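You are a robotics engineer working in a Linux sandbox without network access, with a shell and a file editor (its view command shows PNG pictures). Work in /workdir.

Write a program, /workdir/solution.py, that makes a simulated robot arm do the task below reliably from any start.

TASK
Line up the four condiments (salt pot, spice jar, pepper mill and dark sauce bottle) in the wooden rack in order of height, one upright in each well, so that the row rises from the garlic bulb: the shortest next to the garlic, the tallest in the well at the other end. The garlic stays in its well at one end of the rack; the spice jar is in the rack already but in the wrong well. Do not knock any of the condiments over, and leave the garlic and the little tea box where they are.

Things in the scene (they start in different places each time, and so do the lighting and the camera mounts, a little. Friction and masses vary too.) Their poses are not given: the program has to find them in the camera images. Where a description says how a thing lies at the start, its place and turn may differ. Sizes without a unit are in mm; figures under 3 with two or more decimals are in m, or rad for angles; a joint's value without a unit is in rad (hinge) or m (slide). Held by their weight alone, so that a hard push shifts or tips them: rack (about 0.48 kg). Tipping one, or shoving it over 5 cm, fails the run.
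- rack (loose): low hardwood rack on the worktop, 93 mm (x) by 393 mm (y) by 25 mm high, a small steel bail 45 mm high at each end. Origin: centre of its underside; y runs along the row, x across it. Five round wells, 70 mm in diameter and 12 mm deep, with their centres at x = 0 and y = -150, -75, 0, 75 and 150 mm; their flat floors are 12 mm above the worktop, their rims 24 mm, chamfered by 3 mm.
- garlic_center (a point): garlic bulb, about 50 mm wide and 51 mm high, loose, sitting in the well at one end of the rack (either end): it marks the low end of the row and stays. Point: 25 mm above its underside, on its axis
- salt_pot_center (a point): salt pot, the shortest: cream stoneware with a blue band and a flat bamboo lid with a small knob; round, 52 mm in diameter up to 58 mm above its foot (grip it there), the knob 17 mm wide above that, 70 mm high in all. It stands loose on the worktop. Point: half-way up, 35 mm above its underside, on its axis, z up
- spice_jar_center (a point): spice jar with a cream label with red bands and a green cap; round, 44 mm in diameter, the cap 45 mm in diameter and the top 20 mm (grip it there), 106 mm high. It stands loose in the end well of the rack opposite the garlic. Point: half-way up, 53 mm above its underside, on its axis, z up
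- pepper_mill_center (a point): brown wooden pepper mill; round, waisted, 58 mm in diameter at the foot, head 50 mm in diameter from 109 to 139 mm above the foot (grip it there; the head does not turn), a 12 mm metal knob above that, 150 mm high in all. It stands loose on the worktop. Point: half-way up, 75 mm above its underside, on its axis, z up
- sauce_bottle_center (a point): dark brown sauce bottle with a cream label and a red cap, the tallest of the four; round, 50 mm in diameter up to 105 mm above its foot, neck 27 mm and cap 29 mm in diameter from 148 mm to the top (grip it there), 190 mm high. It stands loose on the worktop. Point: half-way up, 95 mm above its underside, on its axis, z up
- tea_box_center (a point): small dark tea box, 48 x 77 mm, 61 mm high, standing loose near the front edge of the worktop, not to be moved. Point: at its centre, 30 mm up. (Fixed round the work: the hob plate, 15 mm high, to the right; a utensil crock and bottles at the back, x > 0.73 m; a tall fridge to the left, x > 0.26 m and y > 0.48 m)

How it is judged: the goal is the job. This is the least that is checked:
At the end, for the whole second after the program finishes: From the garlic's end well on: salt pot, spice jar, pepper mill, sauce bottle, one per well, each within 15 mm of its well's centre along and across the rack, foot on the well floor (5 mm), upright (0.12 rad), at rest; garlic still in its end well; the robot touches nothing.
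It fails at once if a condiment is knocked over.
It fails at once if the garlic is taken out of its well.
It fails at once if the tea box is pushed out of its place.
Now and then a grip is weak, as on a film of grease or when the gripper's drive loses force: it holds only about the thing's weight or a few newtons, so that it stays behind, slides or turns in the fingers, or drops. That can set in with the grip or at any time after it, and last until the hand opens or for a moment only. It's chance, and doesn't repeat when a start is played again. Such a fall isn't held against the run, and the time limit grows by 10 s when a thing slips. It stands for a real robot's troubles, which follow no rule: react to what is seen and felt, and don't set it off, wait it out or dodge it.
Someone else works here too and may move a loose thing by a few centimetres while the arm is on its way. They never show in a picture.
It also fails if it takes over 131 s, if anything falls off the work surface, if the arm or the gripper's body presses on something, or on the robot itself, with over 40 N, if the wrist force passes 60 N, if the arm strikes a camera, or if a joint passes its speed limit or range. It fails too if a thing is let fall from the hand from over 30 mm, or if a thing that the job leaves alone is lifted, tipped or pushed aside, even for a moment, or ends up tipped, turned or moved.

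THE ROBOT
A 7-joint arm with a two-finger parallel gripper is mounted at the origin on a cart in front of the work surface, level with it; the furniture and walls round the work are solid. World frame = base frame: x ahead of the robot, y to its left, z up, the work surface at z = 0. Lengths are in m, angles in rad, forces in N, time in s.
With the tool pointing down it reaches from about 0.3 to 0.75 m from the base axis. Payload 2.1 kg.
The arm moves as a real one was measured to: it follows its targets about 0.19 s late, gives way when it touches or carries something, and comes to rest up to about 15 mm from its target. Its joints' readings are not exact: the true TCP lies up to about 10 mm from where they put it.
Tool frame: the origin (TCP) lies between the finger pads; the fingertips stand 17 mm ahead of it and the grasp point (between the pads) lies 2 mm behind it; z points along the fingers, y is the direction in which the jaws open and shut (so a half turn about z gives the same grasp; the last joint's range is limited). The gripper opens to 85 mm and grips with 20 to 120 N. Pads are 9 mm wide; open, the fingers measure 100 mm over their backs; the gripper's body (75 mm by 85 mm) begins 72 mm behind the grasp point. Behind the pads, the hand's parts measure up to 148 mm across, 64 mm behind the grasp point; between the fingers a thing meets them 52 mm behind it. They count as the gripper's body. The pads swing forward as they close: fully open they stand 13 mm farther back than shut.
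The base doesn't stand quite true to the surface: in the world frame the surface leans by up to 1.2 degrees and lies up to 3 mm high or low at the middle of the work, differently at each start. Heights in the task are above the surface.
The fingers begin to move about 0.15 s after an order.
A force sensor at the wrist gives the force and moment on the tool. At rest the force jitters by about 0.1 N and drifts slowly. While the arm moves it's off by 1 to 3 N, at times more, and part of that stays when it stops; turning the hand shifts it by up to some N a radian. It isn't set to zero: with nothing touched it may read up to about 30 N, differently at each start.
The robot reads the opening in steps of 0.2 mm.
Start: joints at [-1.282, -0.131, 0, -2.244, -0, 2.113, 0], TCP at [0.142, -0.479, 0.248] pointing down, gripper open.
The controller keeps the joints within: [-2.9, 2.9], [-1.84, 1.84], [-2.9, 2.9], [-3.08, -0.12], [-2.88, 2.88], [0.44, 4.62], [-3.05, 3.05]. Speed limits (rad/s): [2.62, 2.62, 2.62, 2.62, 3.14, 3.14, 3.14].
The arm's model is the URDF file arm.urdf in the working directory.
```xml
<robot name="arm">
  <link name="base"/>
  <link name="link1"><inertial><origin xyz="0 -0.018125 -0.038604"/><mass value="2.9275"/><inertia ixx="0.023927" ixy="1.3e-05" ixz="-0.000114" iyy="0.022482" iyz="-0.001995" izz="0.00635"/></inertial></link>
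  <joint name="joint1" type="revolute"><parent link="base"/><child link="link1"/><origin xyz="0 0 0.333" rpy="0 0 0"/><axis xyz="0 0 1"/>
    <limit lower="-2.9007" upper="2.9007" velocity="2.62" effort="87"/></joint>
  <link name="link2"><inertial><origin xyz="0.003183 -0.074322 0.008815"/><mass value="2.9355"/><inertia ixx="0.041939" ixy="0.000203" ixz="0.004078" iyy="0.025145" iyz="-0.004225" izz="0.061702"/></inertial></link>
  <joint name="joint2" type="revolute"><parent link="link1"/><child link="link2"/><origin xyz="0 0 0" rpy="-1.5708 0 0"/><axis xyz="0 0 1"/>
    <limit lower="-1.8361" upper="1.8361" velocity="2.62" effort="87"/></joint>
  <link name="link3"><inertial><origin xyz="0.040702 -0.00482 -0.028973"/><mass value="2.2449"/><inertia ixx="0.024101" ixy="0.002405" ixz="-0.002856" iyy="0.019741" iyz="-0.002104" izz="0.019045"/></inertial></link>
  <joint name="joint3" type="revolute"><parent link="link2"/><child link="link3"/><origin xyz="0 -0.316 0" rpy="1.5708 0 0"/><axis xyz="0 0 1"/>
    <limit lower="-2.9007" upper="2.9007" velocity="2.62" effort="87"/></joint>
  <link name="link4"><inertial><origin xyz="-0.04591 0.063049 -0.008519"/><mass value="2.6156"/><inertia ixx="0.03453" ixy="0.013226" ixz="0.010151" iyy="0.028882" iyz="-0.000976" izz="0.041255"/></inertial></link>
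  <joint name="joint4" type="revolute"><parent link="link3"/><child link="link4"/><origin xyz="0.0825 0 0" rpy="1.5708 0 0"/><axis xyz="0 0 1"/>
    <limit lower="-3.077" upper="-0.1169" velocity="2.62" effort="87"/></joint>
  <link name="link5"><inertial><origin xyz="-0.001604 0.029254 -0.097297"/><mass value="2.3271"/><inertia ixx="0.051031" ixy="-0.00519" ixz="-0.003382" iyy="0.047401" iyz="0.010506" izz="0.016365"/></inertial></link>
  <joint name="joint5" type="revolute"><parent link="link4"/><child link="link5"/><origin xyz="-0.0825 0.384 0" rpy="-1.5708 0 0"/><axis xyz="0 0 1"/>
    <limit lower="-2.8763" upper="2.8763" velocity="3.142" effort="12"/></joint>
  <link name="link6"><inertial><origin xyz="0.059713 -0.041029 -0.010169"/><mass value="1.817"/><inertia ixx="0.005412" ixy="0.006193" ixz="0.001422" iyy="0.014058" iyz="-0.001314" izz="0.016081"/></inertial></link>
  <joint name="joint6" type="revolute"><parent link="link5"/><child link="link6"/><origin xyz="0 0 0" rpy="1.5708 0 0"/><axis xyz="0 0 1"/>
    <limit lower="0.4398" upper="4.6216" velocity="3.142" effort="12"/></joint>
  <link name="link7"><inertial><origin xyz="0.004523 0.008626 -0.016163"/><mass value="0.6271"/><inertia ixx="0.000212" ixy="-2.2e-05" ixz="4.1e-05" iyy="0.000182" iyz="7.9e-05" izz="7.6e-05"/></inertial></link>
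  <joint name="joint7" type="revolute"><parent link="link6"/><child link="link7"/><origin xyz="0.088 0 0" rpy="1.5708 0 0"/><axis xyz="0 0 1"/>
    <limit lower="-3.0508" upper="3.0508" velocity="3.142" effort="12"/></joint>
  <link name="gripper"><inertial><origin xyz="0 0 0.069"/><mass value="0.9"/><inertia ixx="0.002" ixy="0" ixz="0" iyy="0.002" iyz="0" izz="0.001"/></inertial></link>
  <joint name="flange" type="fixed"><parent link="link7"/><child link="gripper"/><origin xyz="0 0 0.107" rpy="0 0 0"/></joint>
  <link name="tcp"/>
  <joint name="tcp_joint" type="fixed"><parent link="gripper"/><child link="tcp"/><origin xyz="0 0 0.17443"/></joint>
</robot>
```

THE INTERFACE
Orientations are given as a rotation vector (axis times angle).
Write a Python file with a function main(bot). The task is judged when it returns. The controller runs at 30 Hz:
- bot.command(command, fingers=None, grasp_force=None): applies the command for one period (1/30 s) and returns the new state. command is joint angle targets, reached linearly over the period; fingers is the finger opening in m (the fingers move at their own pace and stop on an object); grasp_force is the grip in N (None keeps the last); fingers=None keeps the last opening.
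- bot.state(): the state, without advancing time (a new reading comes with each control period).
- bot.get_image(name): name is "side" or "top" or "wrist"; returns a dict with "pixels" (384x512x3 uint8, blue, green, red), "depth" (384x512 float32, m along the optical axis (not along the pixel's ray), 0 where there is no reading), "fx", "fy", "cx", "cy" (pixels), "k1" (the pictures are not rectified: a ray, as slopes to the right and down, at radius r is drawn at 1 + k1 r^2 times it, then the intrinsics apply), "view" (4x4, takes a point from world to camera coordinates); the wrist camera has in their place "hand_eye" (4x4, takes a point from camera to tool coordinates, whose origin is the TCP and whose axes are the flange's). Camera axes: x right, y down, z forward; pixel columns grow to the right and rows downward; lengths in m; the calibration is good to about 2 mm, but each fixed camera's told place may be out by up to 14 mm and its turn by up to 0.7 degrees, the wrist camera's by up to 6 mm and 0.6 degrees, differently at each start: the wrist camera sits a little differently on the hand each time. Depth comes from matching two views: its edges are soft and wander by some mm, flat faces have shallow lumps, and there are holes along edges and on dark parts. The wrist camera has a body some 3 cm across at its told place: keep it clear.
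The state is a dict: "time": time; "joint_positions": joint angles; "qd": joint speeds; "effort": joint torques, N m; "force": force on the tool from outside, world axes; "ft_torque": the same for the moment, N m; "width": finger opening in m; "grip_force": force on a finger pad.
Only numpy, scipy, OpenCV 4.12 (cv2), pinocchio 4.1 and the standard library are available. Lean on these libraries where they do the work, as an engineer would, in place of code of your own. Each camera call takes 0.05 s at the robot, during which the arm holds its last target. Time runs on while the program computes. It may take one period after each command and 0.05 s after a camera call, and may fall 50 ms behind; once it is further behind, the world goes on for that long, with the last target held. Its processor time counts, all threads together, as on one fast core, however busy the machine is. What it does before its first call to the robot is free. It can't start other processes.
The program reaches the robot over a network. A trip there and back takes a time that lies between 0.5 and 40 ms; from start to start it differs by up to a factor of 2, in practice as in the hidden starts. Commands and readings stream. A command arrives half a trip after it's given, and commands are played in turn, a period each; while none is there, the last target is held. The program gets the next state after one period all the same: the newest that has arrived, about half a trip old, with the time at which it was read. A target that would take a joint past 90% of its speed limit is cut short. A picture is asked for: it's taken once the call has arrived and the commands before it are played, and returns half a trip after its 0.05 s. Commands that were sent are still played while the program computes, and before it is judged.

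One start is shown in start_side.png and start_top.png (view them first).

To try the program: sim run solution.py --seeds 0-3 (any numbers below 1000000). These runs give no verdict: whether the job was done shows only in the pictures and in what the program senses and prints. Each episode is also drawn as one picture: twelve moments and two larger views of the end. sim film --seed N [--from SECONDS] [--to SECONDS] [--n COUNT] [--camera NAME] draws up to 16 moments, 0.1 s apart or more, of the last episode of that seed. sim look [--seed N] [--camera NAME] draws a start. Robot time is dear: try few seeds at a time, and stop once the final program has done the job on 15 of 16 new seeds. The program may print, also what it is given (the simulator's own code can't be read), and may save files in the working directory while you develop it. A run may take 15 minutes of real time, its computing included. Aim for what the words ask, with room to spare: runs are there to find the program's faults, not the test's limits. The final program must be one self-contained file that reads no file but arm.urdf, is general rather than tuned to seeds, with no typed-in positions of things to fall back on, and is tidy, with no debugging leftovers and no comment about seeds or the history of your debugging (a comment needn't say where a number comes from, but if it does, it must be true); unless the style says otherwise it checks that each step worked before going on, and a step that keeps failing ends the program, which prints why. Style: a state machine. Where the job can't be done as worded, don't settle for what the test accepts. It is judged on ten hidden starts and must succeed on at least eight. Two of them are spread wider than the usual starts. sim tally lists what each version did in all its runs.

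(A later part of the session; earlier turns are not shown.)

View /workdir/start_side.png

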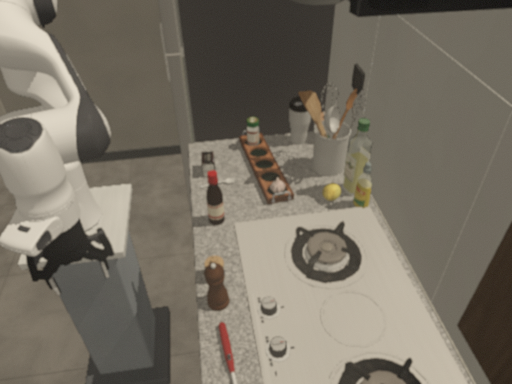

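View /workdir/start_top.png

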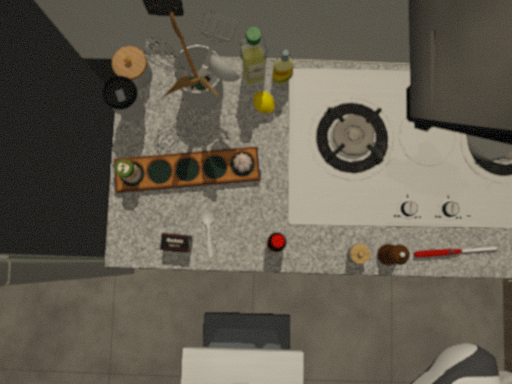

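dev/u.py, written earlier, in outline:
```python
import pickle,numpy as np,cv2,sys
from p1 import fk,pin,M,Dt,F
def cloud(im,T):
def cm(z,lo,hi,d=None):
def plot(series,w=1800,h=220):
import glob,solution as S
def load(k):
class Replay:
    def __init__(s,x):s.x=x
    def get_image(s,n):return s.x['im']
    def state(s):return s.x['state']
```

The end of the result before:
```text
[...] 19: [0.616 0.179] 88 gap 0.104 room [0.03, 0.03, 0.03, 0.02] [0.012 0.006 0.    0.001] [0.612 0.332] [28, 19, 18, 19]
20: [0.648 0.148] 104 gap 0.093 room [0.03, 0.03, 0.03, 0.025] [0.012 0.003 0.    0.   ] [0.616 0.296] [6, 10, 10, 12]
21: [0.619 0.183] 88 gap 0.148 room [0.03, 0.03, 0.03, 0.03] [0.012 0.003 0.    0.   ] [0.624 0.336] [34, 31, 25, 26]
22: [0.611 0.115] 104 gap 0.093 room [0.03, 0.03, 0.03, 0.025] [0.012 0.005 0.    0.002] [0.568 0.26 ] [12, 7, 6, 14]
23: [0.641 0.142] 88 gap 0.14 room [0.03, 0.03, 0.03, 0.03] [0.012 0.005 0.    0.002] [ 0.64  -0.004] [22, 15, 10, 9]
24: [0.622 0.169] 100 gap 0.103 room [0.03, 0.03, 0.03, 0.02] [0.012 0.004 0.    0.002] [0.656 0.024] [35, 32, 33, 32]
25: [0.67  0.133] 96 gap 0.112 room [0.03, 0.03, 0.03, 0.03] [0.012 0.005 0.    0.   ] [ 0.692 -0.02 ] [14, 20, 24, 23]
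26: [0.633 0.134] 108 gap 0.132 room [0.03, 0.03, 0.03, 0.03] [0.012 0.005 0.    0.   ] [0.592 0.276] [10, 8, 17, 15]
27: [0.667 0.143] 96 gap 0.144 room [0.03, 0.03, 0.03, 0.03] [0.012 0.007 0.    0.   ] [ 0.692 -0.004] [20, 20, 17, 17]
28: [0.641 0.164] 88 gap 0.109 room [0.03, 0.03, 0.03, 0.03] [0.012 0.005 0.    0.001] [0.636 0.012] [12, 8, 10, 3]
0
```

View /workdir/dev/m.png

```bash
cd /workdir; cat dev/snaps.txt | tr '\n' ' '; cat > dev/t5.py <<'E'
from u import *
k=dict(l.split() for l in open('dev/snaps.txt'))['11'];D=pickle.load(open(f'dev/snap_{k}.pkl','rb'))
class B:
    def get_image(s,n):return D[n]
    def state(s):return D['s']
j=S.Job();j.bot=B();j.arm.connect(j.bot)
try:j.survey()
except S.Abort as e:print(e)
print(j.rack,[t.stance.foot for t in j.things]);v=j.look_from('top')
q=v.pixels.copy();q[S.is_wood(v.pixels)]=(0,120,255)
cv2.imwrite('dev/m2.png',cv2.resize(np.vstack([np.hstack([D['top']['pixels'],v.pixels]),np.hstack([q,cm(v.points[...,2],-.02,.15,v.valid)])]),None,fx=1.8,fy=1.8))
E
python dev/t5.py
```

View /workdir/dev/m2.png

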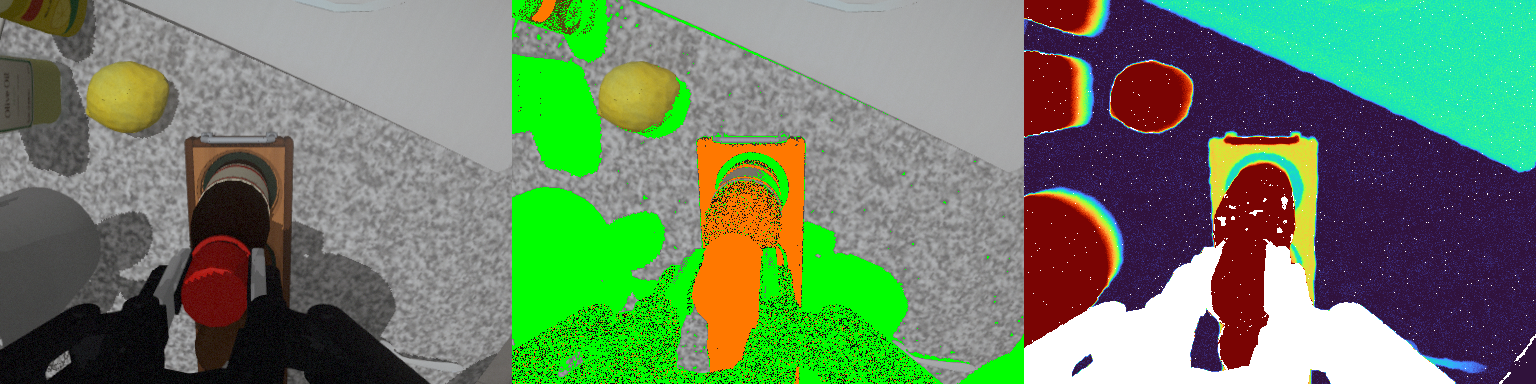

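```text
5: 3262 6: 3106 7: 6637 8: 7718 9: 9227 10: 9899 11: 6830 12: 7911 13: 5096 14: 5351 15: 4397 16: 5096 17: 8564 18: 8663 19: 0608 20: 9512 21: 7388 22: 2755 23: 3893 24: 0046 25: 7171 26: 0628 27: 7020 28: 4275 
Traceback (most recent call last):
  File "/workdir/dev/t5.py", line 2, in <module>
    k=dict(l.split() for l in open('dev/snaps.txt'))['11'];D=pickle.load(open(f'dev/snap_{k}.pkl','rb'))
      ~~~~~~~~~~~~~~~~~~~~~~~~~~~~~~~~~~~~~~~~~~~~~~^^^^^^
KeyError: '11'
```

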